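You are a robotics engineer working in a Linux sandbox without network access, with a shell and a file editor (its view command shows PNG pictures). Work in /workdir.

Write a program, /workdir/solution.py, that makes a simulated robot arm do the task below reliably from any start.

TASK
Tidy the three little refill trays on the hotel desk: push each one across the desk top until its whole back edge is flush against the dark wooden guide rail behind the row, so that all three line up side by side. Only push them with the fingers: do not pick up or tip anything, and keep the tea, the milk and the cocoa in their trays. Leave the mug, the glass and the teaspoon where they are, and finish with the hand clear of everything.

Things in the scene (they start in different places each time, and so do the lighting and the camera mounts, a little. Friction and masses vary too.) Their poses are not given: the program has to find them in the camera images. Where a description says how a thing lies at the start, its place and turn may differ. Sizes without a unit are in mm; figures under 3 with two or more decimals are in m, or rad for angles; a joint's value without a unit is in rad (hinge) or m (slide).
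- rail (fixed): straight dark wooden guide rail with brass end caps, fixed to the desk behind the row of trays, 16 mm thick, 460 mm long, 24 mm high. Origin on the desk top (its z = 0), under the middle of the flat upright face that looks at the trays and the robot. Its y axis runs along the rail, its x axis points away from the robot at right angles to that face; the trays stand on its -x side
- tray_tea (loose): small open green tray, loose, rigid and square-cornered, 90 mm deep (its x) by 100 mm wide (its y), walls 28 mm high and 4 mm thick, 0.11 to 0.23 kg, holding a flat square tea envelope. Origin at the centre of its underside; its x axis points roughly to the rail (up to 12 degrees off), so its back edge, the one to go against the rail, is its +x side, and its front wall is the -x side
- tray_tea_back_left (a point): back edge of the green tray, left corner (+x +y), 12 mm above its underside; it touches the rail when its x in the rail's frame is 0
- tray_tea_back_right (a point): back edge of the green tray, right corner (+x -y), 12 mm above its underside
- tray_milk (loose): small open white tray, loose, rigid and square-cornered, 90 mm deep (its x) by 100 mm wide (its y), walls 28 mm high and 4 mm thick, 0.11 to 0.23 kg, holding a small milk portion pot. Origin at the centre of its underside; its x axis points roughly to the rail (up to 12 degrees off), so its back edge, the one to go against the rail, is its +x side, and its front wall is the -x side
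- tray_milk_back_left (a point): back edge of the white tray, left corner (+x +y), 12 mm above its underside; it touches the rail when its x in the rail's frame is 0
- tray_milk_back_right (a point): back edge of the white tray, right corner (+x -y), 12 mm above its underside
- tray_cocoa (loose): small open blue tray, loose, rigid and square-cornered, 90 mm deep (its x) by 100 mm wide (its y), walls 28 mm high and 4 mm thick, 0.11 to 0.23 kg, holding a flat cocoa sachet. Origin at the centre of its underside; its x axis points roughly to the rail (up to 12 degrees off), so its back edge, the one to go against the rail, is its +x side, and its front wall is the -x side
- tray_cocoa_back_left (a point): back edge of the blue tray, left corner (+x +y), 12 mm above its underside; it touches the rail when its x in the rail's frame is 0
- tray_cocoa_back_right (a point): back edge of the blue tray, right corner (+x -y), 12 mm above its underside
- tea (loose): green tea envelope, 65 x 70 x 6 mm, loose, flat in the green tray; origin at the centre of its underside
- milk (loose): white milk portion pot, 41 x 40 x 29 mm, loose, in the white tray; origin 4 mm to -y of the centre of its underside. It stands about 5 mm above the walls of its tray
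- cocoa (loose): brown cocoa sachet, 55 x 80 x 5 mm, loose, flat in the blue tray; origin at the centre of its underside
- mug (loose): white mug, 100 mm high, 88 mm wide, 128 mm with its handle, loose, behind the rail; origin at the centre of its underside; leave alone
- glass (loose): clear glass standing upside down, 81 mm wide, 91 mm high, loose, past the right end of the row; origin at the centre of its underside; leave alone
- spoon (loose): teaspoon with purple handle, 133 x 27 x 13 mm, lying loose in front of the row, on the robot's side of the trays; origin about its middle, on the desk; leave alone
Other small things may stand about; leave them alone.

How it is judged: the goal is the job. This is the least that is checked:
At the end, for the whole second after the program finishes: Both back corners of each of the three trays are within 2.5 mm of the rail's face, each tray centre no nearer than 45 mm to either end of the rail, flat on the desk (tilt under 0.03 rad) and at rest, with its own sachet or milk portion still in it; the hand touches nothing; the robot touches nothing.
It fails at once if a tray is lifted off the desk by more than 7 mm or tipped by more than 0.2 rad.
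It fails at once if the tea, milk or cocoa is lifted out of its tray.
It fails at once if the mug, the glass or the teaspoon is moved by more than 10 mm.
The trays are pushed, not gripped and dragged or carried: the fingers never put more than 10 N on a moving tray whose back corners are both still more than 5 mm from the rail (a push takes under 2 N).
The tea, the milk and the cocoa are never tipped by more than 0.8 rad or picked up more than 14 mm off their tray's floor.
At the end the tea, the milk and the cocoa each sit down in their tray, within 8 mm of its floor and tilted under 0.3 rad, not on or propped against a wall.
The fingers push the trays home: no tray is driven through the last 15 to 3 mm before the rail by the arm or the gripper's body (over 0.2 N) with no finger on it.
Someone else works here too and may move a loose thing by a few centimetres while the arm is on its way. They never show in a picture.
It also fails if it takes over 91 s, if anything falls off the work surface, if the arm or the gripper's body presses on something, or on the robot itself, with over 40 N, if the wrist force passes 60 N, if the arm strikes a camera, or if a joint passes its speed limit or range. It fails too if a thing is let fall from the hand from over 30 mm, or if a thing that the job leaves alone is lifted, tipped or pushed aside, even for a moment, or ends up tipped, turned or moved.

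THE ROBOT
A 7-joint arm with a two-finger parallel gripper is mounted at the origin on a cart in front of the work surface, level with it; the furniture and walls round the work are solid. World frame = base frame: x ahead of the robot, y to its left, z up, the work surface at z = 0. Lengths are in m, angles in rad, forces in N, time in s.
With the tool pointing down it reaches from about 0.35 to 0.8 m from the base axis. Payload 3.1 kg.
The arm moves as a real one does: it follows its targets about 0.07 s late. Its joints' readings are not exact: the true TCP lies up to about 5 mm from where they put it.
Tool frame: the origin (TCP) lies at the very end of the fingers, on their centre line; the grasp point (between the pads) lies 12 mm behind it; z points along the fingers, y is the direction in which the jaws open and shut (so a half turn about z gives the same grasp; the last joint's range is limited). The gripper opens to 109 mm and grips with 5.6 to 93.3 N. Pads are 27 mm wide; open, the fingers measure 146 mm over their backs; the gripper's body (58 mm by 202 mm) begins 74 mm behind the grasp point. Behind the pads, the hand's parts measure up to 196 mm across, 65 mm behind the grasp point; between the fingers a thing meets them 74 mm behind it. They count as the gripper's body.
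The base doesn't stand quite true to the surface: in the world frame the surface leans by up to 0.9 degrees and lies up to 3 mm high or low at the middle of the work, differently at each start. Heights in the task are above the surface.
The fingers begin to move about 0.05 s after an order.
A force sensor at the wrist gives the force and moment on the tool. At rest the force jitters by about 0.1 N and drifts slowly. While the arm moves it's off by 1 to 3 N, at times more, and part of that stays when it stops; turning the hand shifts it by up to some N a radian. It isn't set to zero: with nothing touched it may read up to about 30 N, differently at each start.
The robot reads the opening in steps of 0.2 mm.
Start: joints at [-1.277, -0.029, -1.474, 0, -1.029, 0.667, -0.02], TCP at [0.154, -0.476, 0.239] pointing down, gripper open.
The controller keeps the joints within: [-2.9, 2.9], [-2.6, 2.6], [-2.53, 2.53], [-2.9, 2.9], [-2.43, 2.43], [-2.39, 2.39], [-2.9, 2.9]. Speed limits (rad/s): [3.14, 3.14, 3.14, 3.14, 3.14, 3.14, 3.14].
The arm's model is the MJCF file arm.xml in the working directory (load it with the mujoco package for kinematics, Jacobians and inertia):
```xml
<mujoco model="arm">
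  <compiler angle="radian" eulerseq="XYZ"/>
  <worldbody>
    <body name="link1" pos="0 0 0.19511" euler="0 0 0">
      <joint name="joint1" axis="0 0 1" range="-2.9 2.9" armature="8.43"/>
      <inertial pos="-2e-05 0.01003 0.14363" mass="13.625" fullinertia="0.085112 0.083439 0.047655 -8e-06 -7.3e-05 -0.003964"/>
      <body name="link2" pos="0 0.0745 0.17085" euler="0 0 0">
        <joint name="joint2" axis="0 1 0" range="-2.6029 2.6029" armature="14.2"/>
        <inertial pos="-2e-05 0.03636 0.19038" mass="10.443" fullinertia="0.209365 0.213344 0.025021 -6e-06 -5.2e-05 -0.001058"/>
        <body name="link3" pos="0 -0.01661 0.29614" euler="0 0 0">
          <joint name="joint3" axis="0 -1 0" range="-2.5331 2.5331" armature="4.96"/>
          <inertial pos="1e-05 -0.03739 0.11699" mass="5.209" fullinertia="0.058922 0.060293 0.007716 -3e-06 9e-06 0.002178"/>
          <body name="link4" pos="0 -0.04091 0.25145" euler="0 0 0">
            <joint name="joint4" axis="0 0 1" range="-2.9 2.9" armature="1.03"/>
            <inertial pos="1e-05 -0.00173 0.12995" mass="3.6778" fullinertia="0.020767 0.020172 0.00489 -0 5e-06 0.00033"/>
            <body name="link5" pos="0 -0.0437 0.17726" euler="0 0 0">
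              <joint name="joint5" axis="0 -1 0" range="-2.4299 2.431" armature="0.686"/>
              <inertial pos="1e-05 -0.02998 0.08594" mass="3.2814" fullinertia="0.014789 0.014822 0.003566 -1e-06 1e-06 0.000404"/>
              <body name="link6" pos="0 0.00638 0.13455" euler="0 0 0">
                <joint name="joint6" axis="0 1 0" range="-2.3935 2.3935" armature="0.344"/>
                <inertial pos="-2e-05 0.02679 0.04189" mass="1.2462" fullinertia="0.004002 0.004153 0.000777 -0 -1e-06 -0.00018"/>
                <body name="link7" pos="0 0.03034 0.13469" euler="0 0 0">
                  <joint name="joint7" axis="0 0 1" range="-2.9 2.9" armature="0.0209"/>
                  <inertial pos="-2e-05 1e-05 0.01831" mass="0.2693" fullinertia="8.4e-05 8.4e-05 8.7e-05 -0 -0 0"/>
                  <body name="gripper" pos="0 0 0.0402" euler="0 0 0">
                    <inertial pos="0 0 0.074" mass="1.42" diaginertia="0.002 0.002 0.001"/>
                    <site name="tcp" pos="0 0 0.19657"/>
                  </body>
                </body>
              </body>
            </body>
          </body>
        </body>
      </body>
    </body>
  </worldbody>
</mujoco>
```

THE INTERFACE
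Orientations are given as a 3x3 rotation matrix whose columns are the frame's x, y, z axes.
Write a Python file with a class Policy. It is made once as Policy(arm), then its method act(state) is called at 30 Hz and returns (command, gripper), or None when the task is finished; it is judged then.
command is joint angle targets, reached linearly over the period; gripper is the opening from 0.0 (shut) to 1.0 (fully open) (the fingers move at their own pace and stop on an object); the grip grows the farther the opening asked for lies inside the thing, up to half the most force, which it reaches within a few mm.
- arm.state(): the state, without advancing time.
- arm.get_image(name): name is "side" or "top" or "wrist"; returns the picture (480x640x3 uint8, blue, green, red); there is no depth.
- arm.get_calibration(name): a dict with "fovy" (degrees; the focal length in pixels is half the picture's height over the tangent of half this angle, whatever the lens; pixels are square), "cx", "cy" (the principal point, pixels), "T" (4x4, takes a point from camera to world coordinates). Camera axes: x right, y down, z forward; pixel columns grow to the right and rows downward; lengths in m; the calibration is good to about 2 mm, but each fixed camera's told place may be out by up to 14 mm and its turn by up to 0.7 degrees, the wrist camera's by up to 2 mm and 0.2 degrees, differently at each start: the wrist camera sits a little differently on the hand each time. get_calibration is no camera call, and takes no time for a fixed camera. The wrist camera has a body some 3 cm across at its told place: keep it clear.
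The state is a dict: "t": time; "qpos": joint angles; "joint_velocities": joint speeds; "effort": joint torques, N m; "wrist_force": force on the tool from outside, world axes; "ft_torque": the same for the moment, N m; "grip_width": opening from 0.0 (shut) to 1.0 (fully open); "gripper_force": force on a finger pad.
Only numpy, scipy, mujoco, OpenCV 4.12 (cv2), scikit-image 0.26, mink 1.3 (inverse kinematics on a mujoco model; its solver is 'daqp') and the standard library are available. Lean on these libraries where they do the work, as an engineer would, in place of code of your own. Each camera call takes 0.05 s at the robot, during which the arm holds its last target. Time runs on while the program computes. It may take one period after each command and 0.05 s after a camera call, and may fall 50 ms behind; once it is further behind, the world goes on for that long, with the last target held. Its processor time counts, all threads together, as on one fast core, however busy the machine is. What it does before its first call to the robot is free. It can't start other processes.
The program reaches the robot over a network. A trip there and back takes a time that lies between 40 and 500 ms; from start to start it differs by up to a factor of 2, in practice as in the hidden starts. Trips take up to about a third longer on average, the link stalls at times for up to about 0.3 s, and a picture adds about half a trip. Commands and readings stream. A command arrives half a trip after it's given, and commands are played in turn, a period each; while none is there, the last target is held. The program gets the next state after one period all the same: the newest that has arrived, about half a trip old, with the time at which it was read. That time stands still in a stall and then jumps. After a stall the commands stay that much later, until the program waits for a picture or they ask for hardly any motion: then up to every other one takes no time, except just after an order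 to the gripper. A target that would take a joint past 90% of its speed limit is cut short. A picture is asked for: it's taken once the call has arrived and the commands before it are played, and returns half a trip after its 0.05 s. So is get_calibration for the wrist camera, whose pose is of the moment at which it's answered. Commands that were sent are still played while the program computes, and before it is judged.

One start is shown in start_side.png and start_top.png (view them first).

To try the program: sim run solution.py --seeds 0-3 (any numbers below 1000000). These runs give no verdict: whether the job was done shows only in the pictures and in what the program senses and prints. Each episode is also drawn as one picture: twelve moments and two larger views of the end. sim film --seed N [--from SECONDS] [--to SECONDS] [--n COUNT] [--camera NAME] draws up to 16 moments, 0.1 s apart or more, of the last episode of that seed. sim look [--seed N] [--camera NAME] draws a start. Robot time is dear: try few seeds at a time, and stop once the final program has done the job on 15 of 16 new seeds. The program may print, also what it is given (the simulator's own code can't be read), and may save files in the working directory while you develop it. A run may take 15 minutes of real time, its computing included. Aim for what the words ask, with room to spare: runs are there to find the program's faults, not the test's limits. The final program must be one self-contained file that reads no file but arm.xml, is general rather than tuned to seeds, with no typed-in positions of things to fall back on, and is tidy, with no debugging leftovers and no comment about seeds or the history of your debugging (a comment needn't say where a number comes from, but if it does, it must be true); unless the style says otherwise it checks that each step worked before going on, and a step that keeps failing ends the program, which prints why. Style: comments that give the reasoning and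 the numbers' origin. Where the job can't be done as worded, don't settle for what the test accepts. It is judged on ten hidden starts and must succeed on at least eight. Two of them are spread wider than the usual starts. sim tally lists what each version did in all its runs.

View /workdir/start_side.png

View /workdir/start_top.png

```bash
cd /workdir; ls -la; sim --help; sim run --help; sim look --help; sim film --help; nproc; python --version
```

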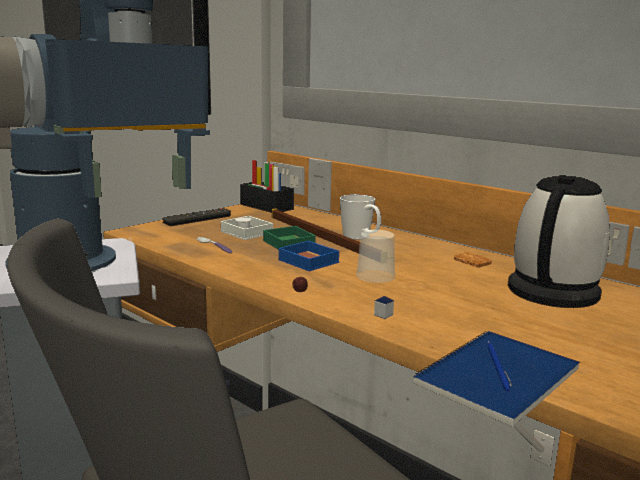

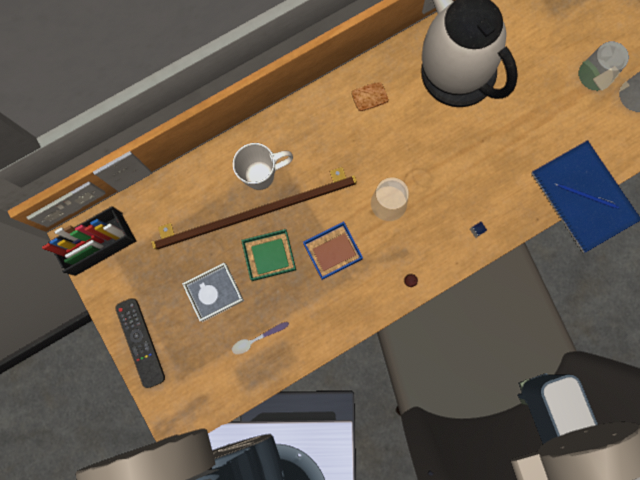

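```text
total 916
drwxr-xr-x  3 agent agent   4096 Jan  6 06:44 .
drwxr-xr-x 23 root  root    4096 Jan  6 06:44 ..
-rw-r--r--  1 agent agent   2431 Jan  1  1970 arm.xml
drwxr-xr-x  2 agent agent   4096 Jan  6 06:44 pics
-rw-r--r--  1 agent agent 522027 Jan  1  1970 start_side.png
-rw-r--r--  1 agent agent 395586 Jan  1  1970 start_top.png
usage: sim [-h] {run,look,film,tally} ...

positional arguments:
  {run,look,film,tally}

options:
  -h, --help            show this help message and exit
usage: sim run [-h] [--seeds SEEDS] [--film] program

positional arguments:
  program

options:
  -h, --help     show this help message and exit
  --seeds SEEDS
  --film
usage: sim look [-h] [--seed SEED] [--camera CAMERA]

options:
  -h, --help       show this help message and exit
  --seed SEED
  --camera CAMERA
usage: sim film [-h] [--seed SEED] [--from START] [--to STOP] [--n N]
                [--camera CAMERA]

options:
  -h, --help       show this help message and exit
  --seed SEED
  --from START
  --to STOP
  --n N
  --camera CAMERA
4
Python 3.13.15
```

```bash
cd /workdir; for s in 0 1 2 3 4 5; do sim look --seed $s --camera top; done; sim look --seed 0 --camera wrist;  sim look --seed 0; ls pics; sim tally
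```

```text
picture: /workdir/pics/look_1.png
picture: /workdir/pics/look_2.png
picture: /workdir/pics/look_3.png
picture: /workdir/pics/look_4.png
picture: /workdir/pics/look_5.png
picture: /workdir/pics/look_6.png
picture: /workdir/pics/look_7.png
picture: /workdir/pics/look_8.png
look_1.png
look_2.png
look_3.png
look_4.png
look_5.png
look_6.png
look_7.png
look_8.png
no runs yet
```

```bash
cd /workdir; python -c "
import cv2,numpy as np
im=[cv2.imread(f'pics/look_{i}.png') for i in range(1,9)]
print([i.shape for i in im])
cv2.imwrite('pics/m.png',np.vstack([np.hstack(im[0:2]),np.hstack(im[2:4]),np.hstack(im[4:6])]))
"
```

View /workdir/pics/m.png

View /workdir/pics/look_7.png

View /workdir/pics/look_8.png

```text
[(480, 640, 3), (480, 640, 3), (480, 640, 3), (480, 640, 3), (480, 640, 3), (480, 640, 3), (480, 640, 3), (480, 640, 3)]
```

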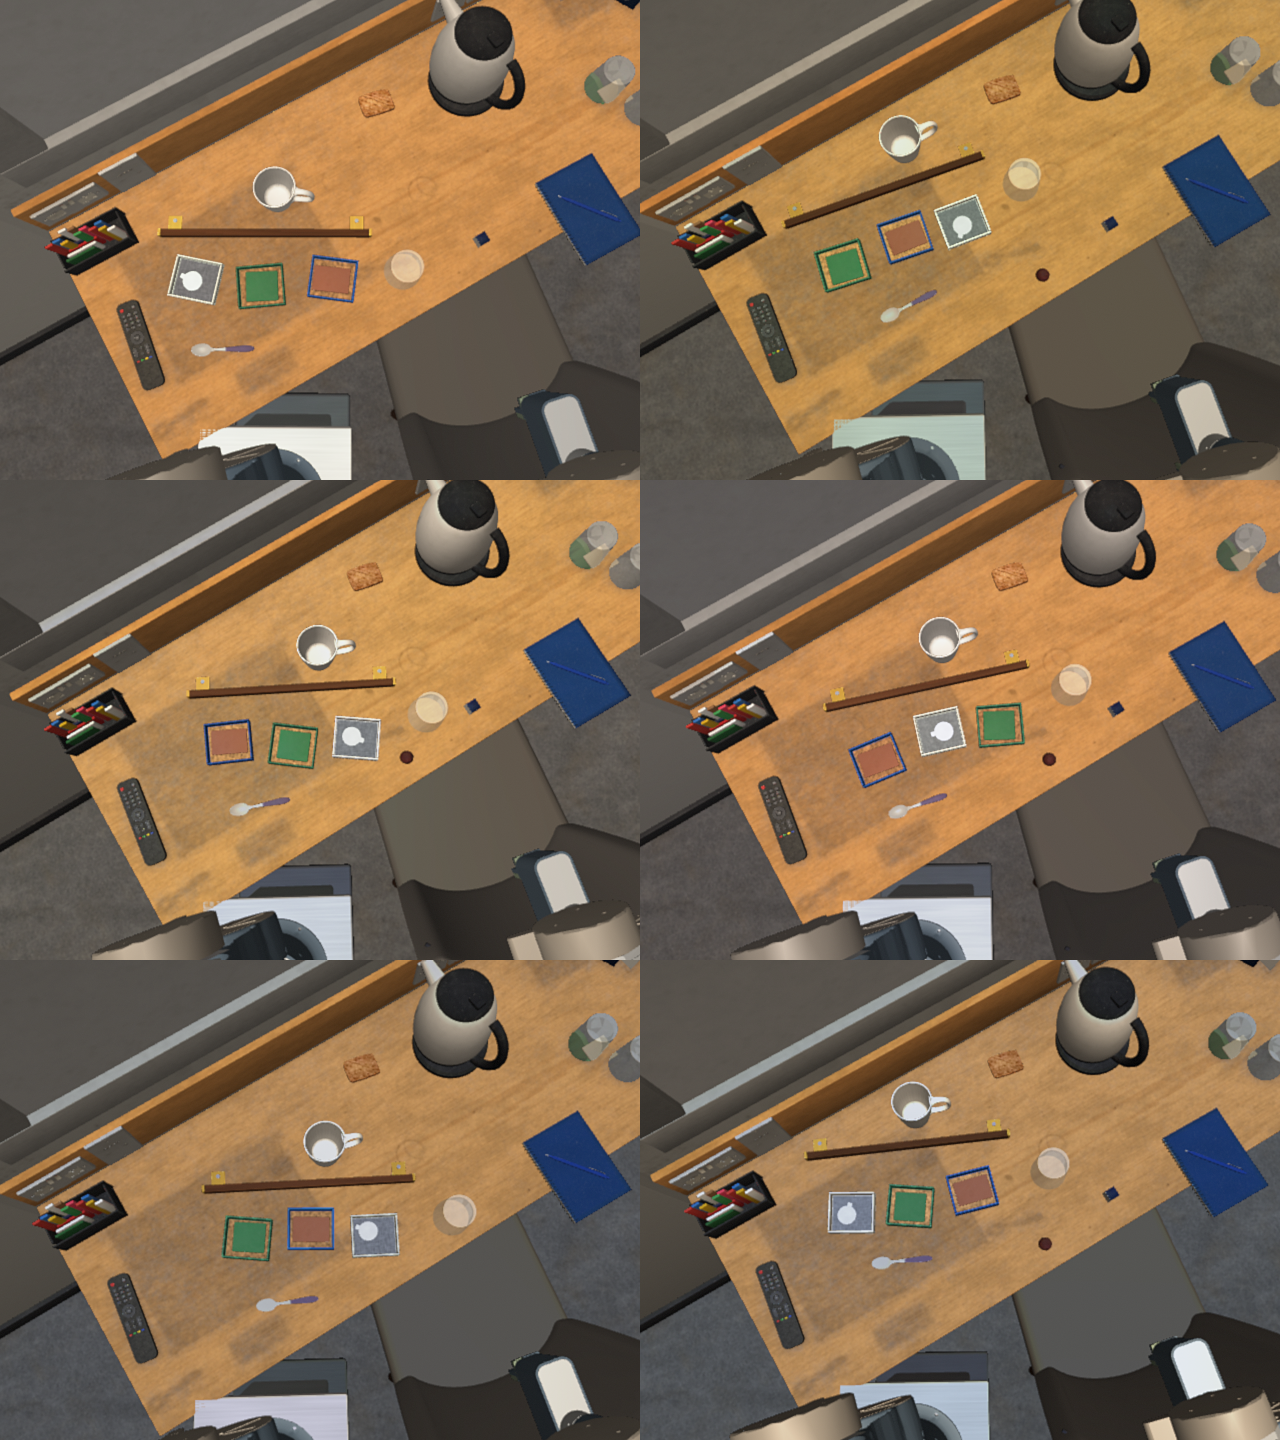

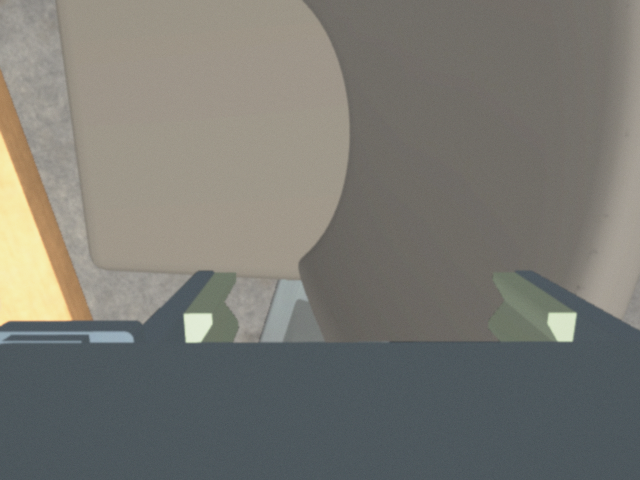

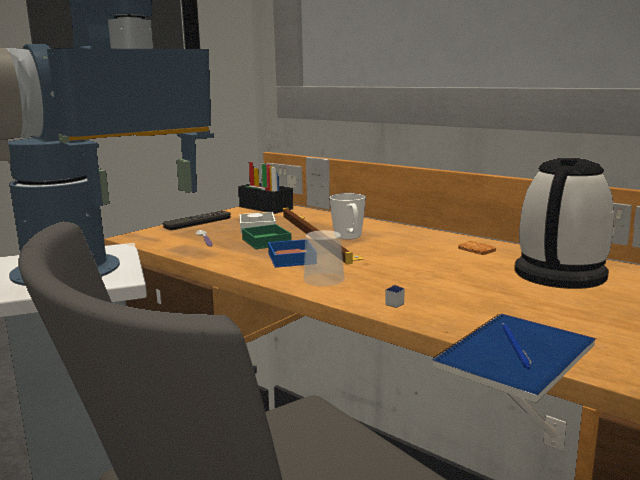

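```bash
cd /workdir; mkdir -p dev; cat > dev/probe.py <<'E'
import numpy as np, cv2, mujoco, time
np.set_printoptions(precision=4,suppress=True,linewidth=150)
class Policy:
    def __init__(s,arm):
        s.arm=arm; s.n=0
        m=mujoco.MjModel.from_xml_path('arm.xml'); d=mujoco.MjData(m)
        st=arm.state(); print(st)
        d.qpos[:]=st['qpos']; mujoco.mj_kinematics(m,d)
        T=np.eye(4); T[:3,:3]=d.site_xmat[0].reshape(3,3); T[:3,3]=d.site_xpos[0]; print(T)
        for c in ('top','side','wrist'):
            k=arm.get_calibration(c); print(c,k, arm.state()['t'])
            cv2.imwrite(f'dev/p_{c}.png',arm.get_image(c)); print(arm.state()['t'])
        print(np.linalg.inv(T)@np.array(k['T']))
        s.q=st['qpos']
    def act(s,st):
        s.n+=1
        print(st['t'],st['wrist_force'],st['grip_width'])
        if s.n>8: return None
        return s.q,0.5
E
sim run dev/probe.py --seeds 0
```

```text
seed 0: ran (2.85 s)
  peaks (forces smoothed over 0.04 s; joint_speed as a share of its limit): {'wrist_N': 3.87, 'joint_speed': 0.04}
  printed:
    {'t': 0.0, 'qpos': array([-1.277 , -0.0221, -1.4863,  0.0014, -1.0316,  0.6672, -0.02  ]), 'joint_velocities': array([ 0.    , -0.0056,  0.0065, -0.0007,  0.0032, -0.0004,  0.0001]), 'effort': array([ -0.2128, -48.3093,  49.4257,  -2.667 ,   3.7257,  -0.0797,   0.0242]), 'wrist_force': array([  5.6029,  10.672 , -17.8694]), 'ft_torque': array([ 0.3546, -0.3681, -0.1102]), 'gripper_force': 0.0, 'grip_width': 1.0005485463521668}
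    [[-0.3088  0.9511 -0.0049  0.1529]
     [ 0.9509  0.3088  0.0209 -0.4685]
     [ 0.0214  0.0018 -0.9998  0.2288]
     [ 0.      0.      0.      1.    ]]
    top {'fovy': 42.538791910145825, 'cx': 329.7903576696764, 'cy': 239.84426840018205, 'T': array([[-0.0031, -0.9861,  0.1663,  0.3288],
           [-1.    ,  0.0042,  0.0061, -0.121 ],
           [-0.0067, -0.1663, -0.9861,  1.3441],
           [ 0.    ,  0.    ,  0.    ,  1.    ]])} 0.0
    0.2167
    side {'fovy': 43.12099511321832, 'cx': 323.59833940533156, 'cy': 236.54250038226658, 'T': array([[ 0.9403, -0.1166,  0.3196,  0.1067],
           [-0.3387, -0.2326,  0.9117, -1.3334],
           [-0.032 , -0.9656, -0.2582,  0.3826],
           [ 0.    ,  0.    ,  0.    ,  1.    ]])} 0.2167
    0.55
    wrist {'fovy': 58.19049421016621, 'cx': 315.78327480120277, 'cy': 239.9033269675285, 'T': array([[-0.9517, -0.2981, -0.0737,  0.1932],
           [-0.3071,  0.922 ,  0.2357, -0.5281],
           [-0.0024,  0.247 , -0.969 ,  0.4038],
           [ 0.    ,  0.    ,  0.    ,  1.    ]])} 0.775
    1.0667
    [[ 0.0018  0.9741  0.2262 -0.0653]
     [-1.      0.0016  0.001   0.0202]
     [ 0.0006 -0.2262  0.9741 -0.1764]
     [ 0.      0.      0.      1.    ]]
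    1.0667 [  5.6534  10.9957 -18.2199] 1.0005485463521668
    1.1 [  5.6301  10.8707 -18.3835] 1.0005485463521668
    1.1583 [  5.6339  10.6978 -18.5522] 1.0005485463521668
    1.1667 [  5.657   11.0296 -18.6363] 1.0005485463521668
    1.2 [  5.8576  11.1141 -18.5229] 1.0005485463521668
    1.2333 [  5.6597  10.7475 -18.5207] 1.0005485463521668
    1.2667 [  5.8808  10.9699 -18.581 ] 1.0005485463521668
    1.3167 [  5.3051  10.0727 -16.097 ] 0.9932345949899434
    1.3583 [  5.6074  11.2944 -17.1278] 0.9493508868166026
seed 0 drawn, picture: /workdir/pics/film_1_0.png
1 run
```

```bash
cd /workdir; cat > dev/probe2.py <<'E'
import numpy as np, cv2, mujoco, mink, pickle, time
from scipy.spatial.transform import Rotation as Rot
np.set_printoptions(precision=4,suppress=True,linewidth=150)
def R(yaw,lean): return Rot.from_euler('ZY',[yaw,np.pi-lean]).as_matrix()
class Policy:
    def __init__(s,arm):
        s.arm=arm
        s.m=mujoco.MjModel.from_xml_path('arm.xml'); s.c=mink.Configuration(s.m)
        s.task=mink.FrameTask('tcp','site',1.0,0.5); s.post=mink.PostureTask(s.m,cost=1e-2)
        s.st=arm.state(); s.q=s.st['qpos'].copy(); s.q0=s.q.copy(); s.g=1.0; s.gen=s.run(); s.out=[]
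    def fk(s,q):
        s.c.update(q); return s.c.get_transform_frame_to_world('tcp','site').as_matrix()
    def ik(s,p,Rm):
        s.c.update(s.q); s.task.set_target(mink.SE3.from_rotation_and_translation(mink.SO3.from_matrix(Rm),np.array(p)))
        q0=s.q0.copy(); q0[0]=np.arctan2(p[1],p[0]); s.post.set_target(q0)
        for i in range(40):
            s.c.integrate_inplace(mink.solve_ik(s.c,[s.task,s.post],1.0,'daqp',damping=1e-3),0.5)
        return s.c.q.copy()
    def go(s,p,Rm,T):
        q1=s.ik(p,Rm); q0=s.q.copy(); n=int(T*30)
        for i in range(1,n+1):
            u=i/n; s.q=q0+(q1-q0)*(u**3*(10-15*u+6*u*u)); yield
        for i in range(15): yield
        print('t',s.st['t'],'q',s.q,'err',s.st['qpos']-s.q,'tcp err',s.fk(s.st['qpos'])[:3,3]-p,'F',s.st['wrist_force'],s.st['grip_width'])
    def snap(s,cams=('wrist',)):
        for c in cams:
            im=s.arm.get_image(c); k=s.arm.get_calibration(c); st=s.arm.state()
            if c=='wrist': print((np.linalg.inv(s.fk(st['qpos']))@k['T'])[:3].ravel())
            cv2.imwrite(f'dev/q{len(s.out)}.png',im); s.out.append((c,im,k,st))
    def run(s):
        s.snap(('top',))
        s.g=0.45
        yield from s.go([0.42,0.03,0.27],R(0,0.1),2.5); s.snap(('wrist','top'))
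        yield from s.go([0.42,0.035,0.12],R(0,0.1),1.2); s.snap()
        yield from s.go([0.375,0.035,0.055],R(0,0.1),1.); s.snap(('wrist','side','top'))
        yield from s.go([0.385,0.175,0.055],R(0,0.1),1.); s.snap()
        yield from s.go([0.385,-0.115,0.055],R(0,0.1),1.6); s.snap(('wrist','side'))
        pickle.dump(s.out,open('dev/q.pkl','wb'))
    def act(s,st):
        s.st=st
        try: next(s.gen)
        except StopIteration: return None
        return s.q,s.g
E
sim run dev/probe2.py --seeds 0; python -c "
import cv2,numpy as np
im=[cv2.imread(f'dev/q{i}.png') for i in range(1,10)]
cv2.imwrite('pics/m.png',np.vstack([np.hstack(im[0:3]),np.hstack(im[3:6]),np.hstack(im[6:9])]))
"
```

View /workdir/pics/m.png

```text
seed 0: ran (15.06 s)
  peaks (forces smoothed over 0.04 s; joint_speed as a share of its limit): {'wrist_N': 3.9, 'joint_speed': 0.32}
  printed:
    t 3.225 q [ 0.0539 -0.3895 -1.7086 -0.0054 -1.1714  0.5515  0.0527] err [-0.0006 -0.0005  0.0001 -0.     -0.      0.0001 -0.    ] tcp err [ 0.0002 -0.0003  0.0003] F [  5.1775  10.4092 -18.4017] 0.450539403912964
    [ 0.0018  0.9742  0.2255 -0.0654 -1.      0.0016  0.0009  0.0202  0.0005 -0.2255  0.9742 -0.1767]
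    t 5.6917 q [ 0.0671 -0.339  -1.9874 -0.0068 -1.0646  0.3294  0.068 ] err [ 0.     -0.      0.0003 -0.0001  0.0005 -0.0004  0.    ] tcp err [ 0.0008 -0.      0.0004] F [  4.9816  10.4183 -18.0185] 0.450539403912964
    [ 0.0018  0.9742  0.2255 -0.0654 -1.      0.0016  0.0009  0.0202  0.0005 -0.2255  0.9742 -0.1767]
    t 7.7 q [ 0.0764 -0.4186 -2.1853 -0.0079 -1.0723  0.2037  0.0783] err [ 0.     -0.0005  0.0003 -0.0001  0.0003 -0.0002  0.    ] tcp err [0.0009 0.     0.0004] F [  5.1925  10.7851 -18.4487] 0.450539403912964
    [ 0.0018  0.9742  0.2255 -0.0654 -1.      0.0016  0.0009  0.0202  0.0005 -0.2255  0.9742 -0.1767]
    t 10.3167 q [ 0.4528 -0.2468 -2.0586 -0.0458 -0.9825  0.2582  0.4656] err [-0.0006  0.0005 -0.0002 -0.0003 -0.0002 -0.0001  0.0001] tcp err [ 0.0001 -0.0005 -0.0002] F [  4.9861  10.2741 -18.2221] 0.450539403912964
    [ 0.0018  0.9742  0.2255 -0.0654 -1.      0.0016  0.0009  0.0202  0.0005 -0.2255  0.9742 -0.1767]
    t 12.8833 q [-0.3573 -0.326  -2.1184  0.0364 -1.021   0.2353 -0.3668] err [ 0.0003 -0.0005  0.0002  0.      0.0002  0.0003 -0.0001] tcp err [0.0006 0.     0.0004] F [  5.0049  11.0078 -18.0611] 0.450539403912964
    [ 0.0018  0.9742  0.2255 -0.0654 -1.      0.0016  0.0009  0.0202  0.0005 -0.2255  0.9742 -0.1767]
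seed 0 drawn, picture: /workdir/pics/film_2_0.png
1 run
```

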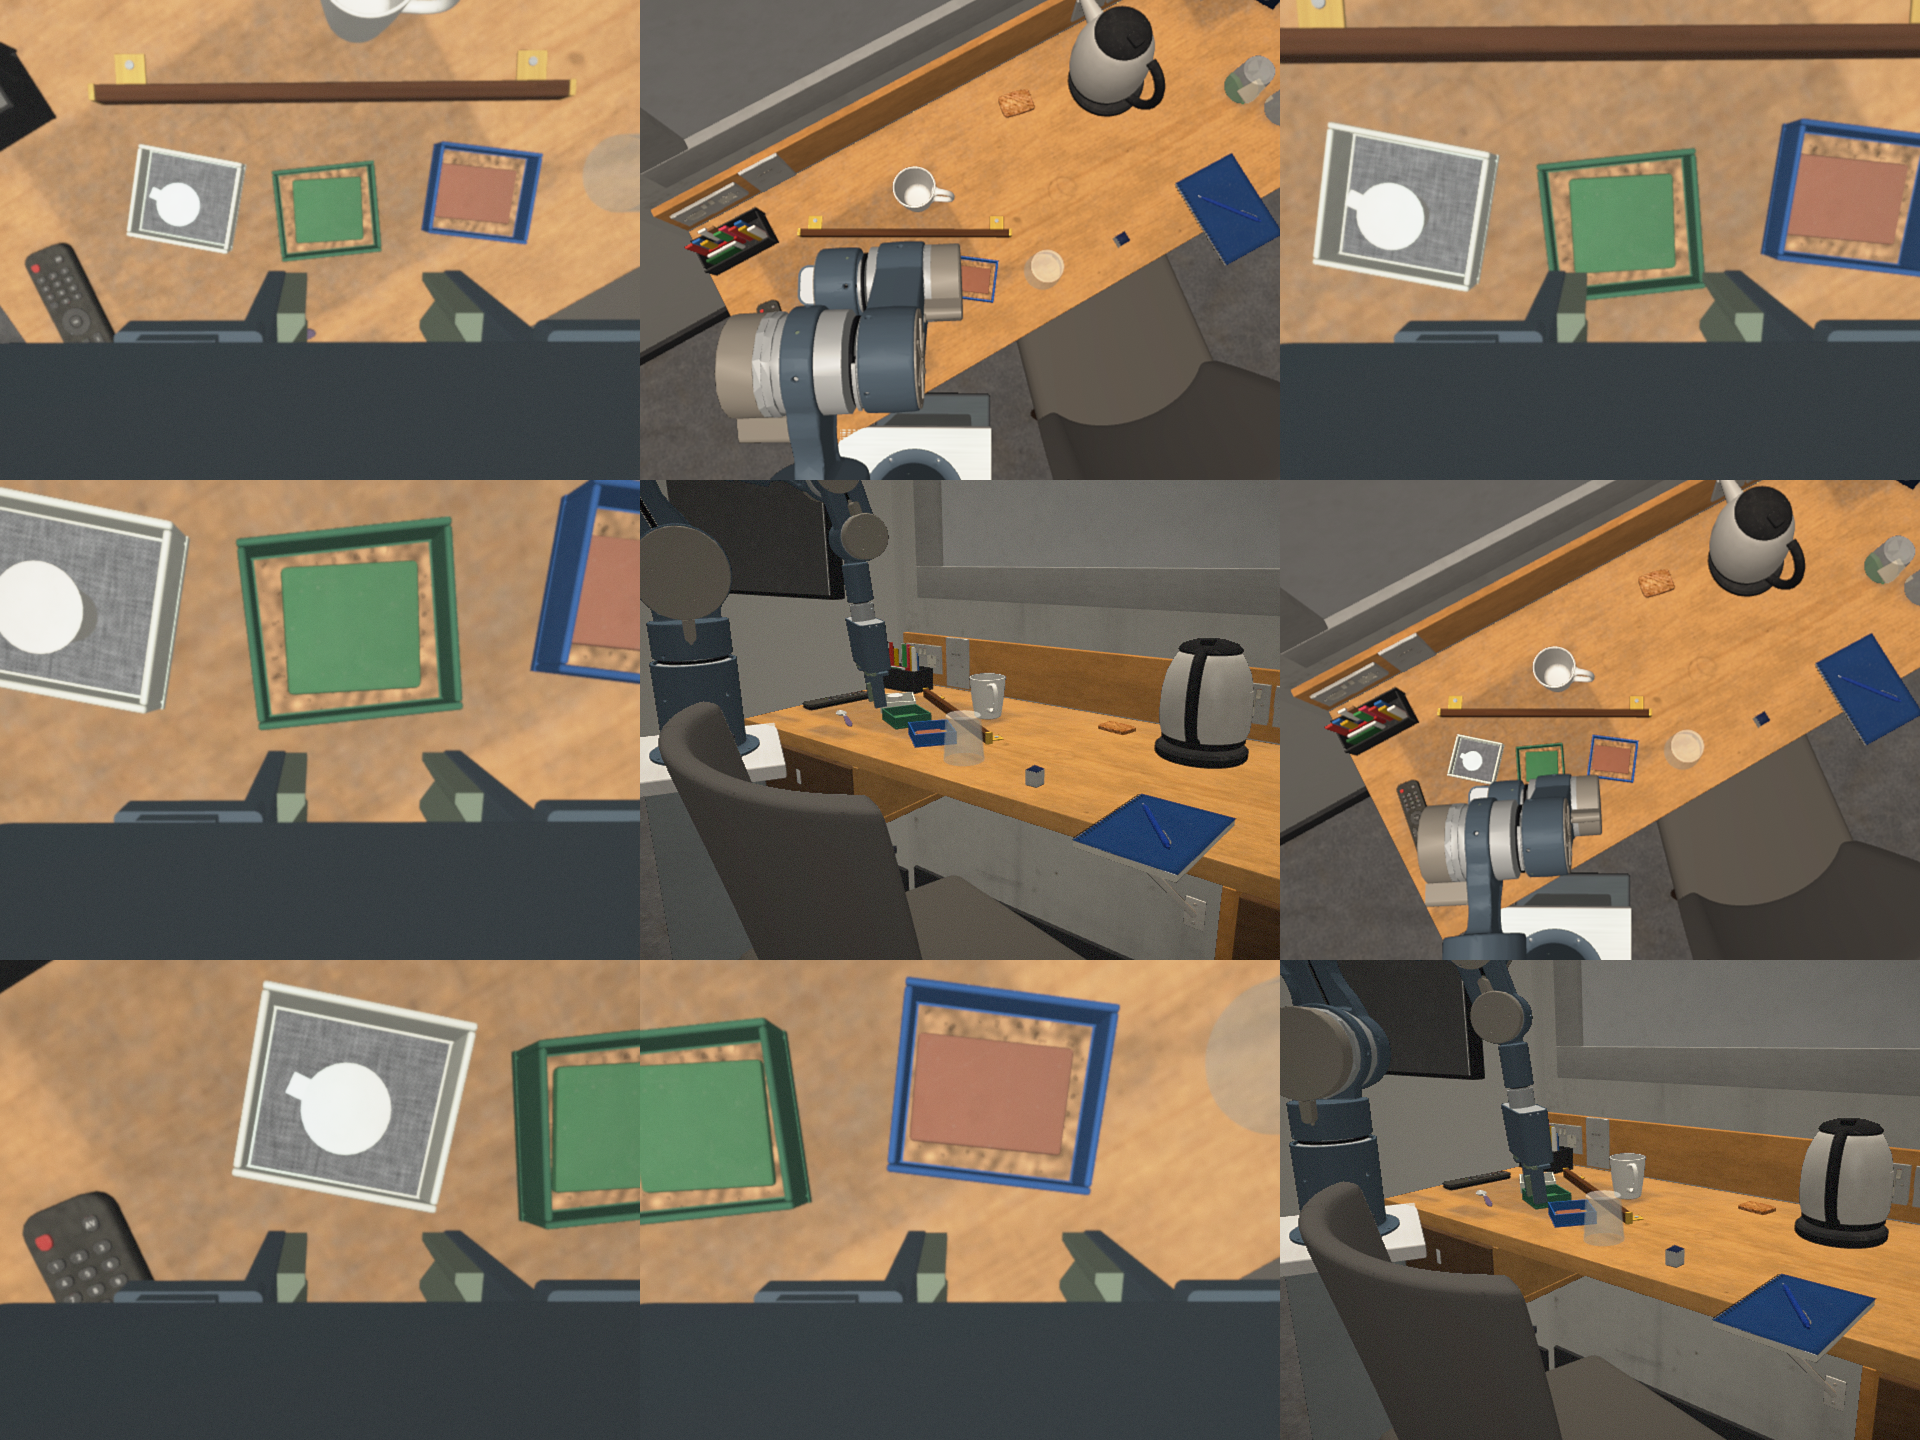

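```bash
cd /workdir; python -c "
import cv2,numpy as np
a=cv2.imread('dev/q4.png');b=cv2.imread('dev/q5.png');c=cv2.imread('dev/q7.png');d=cv2.imread('dev/q3.png');e=cv2.imread('dev/p_side.png')
f=lambda x:cv2.resize(x,(960,600),interpolation=cv2.INTER_CUBIC)
g=lambda x:(255*(x/255.)**.6).astype('uint8')
cv2.imwrite('pics/m.png',np.vstack([np.hstack([f(g(a[200:350,240:480])),f(g(e[110:210,80:240]))]),np.hstack([f(c[10:160,250:490]),f(g(d[10:160,380:620]))])]))
"
```

View /workdir/pics/m.png

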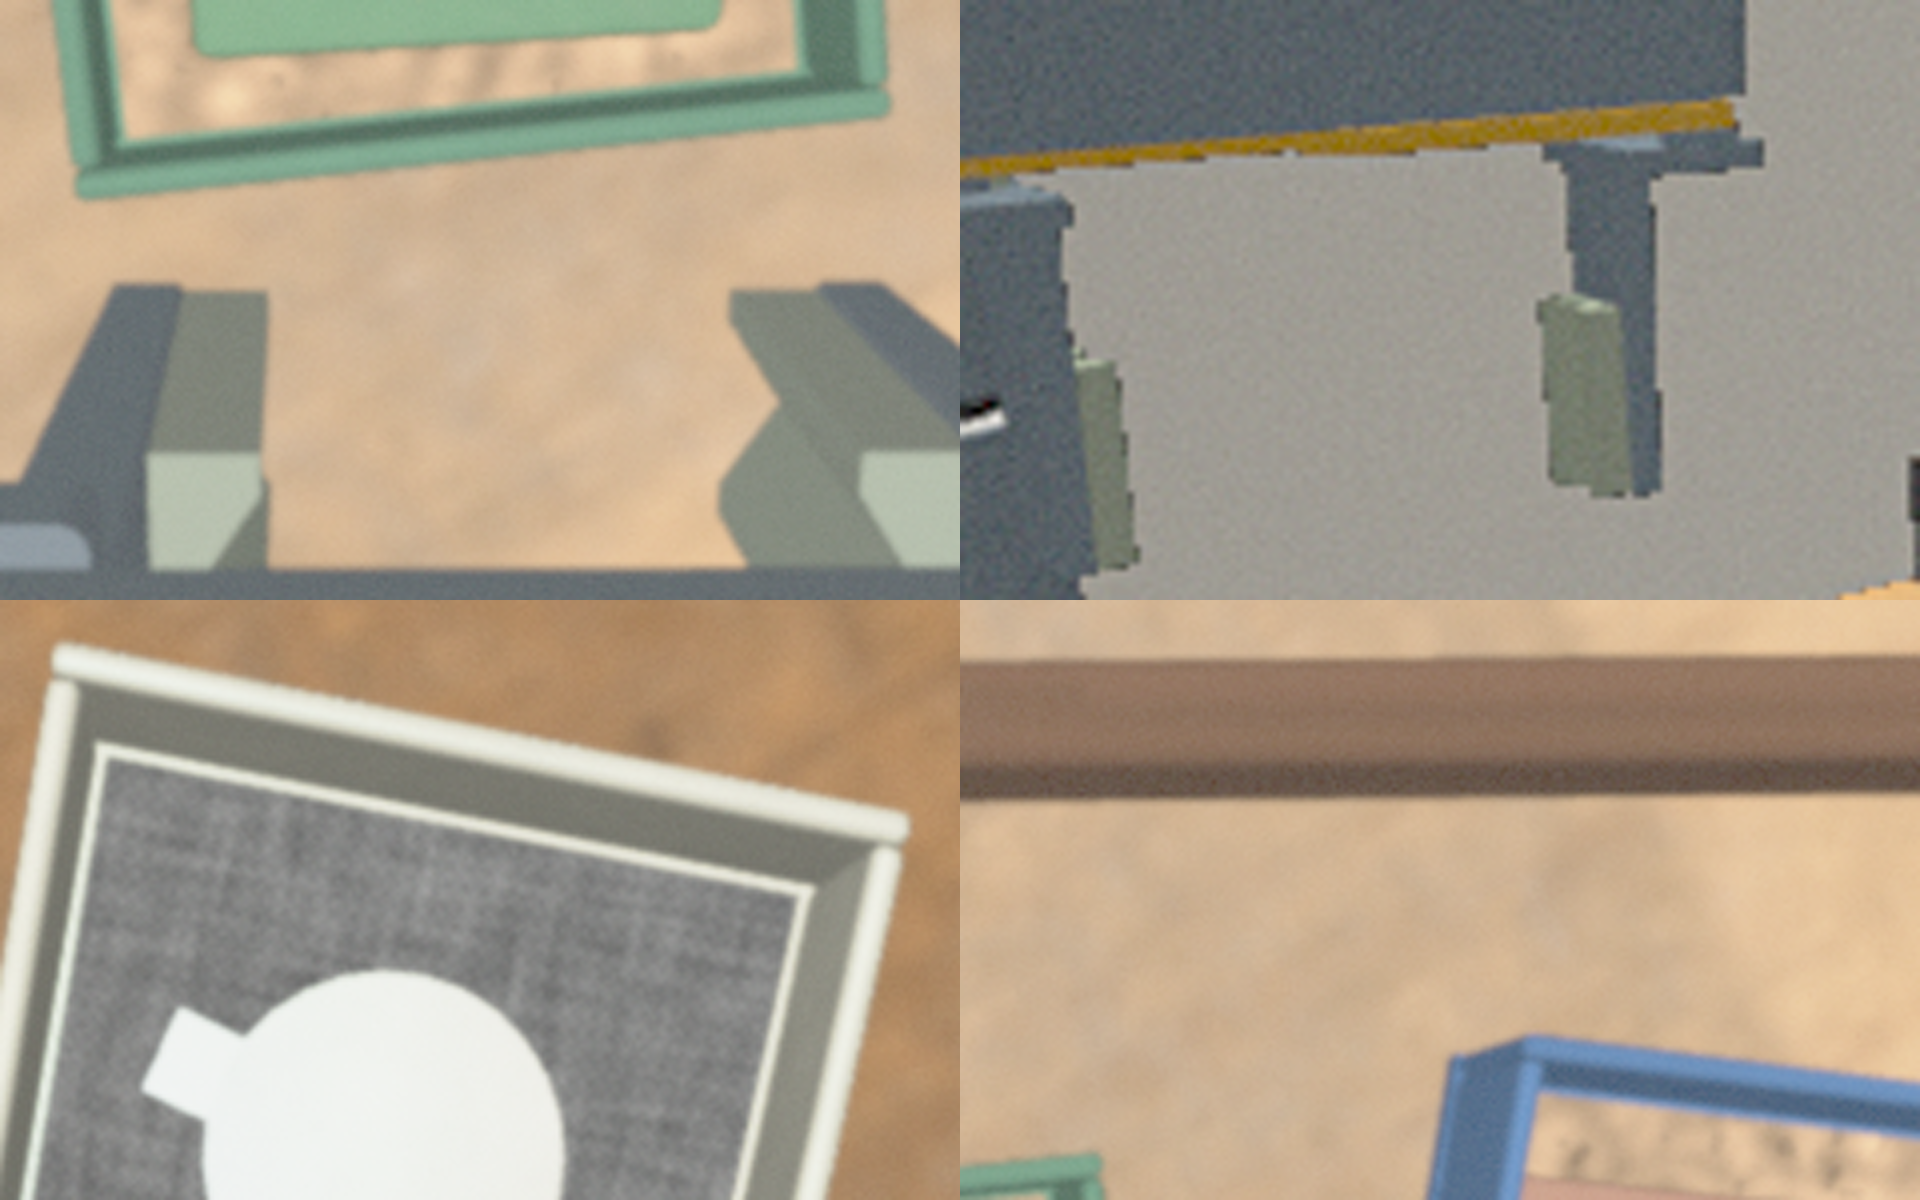

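```bash
cd /workdir; mkdir -p dev/top; for s in $(seq 6 35); do f=$(sim look --seed $s --camera top | sed 's/picture: //'); cp $f dev/top/$s.png; done; for s in 0 1 2 3 4 5; do cp pics/look_$((s+1)).png dev/top/$s.png; done; python -c "
import cv2,numpy as np
im=[cv2.putText(cv2.imread(f'dev/top/{i}.png')[110:400,90:490].copy(),str(i),(5,20),0,.7,(255,255,255),2) for i in range(6,36)]
cv2.imwrite('pics/m.png',np.vstack([np.hstack(im[i:i+5]) for i in range(0,30,5)]))
"
```

View /workdir/pics/m.png

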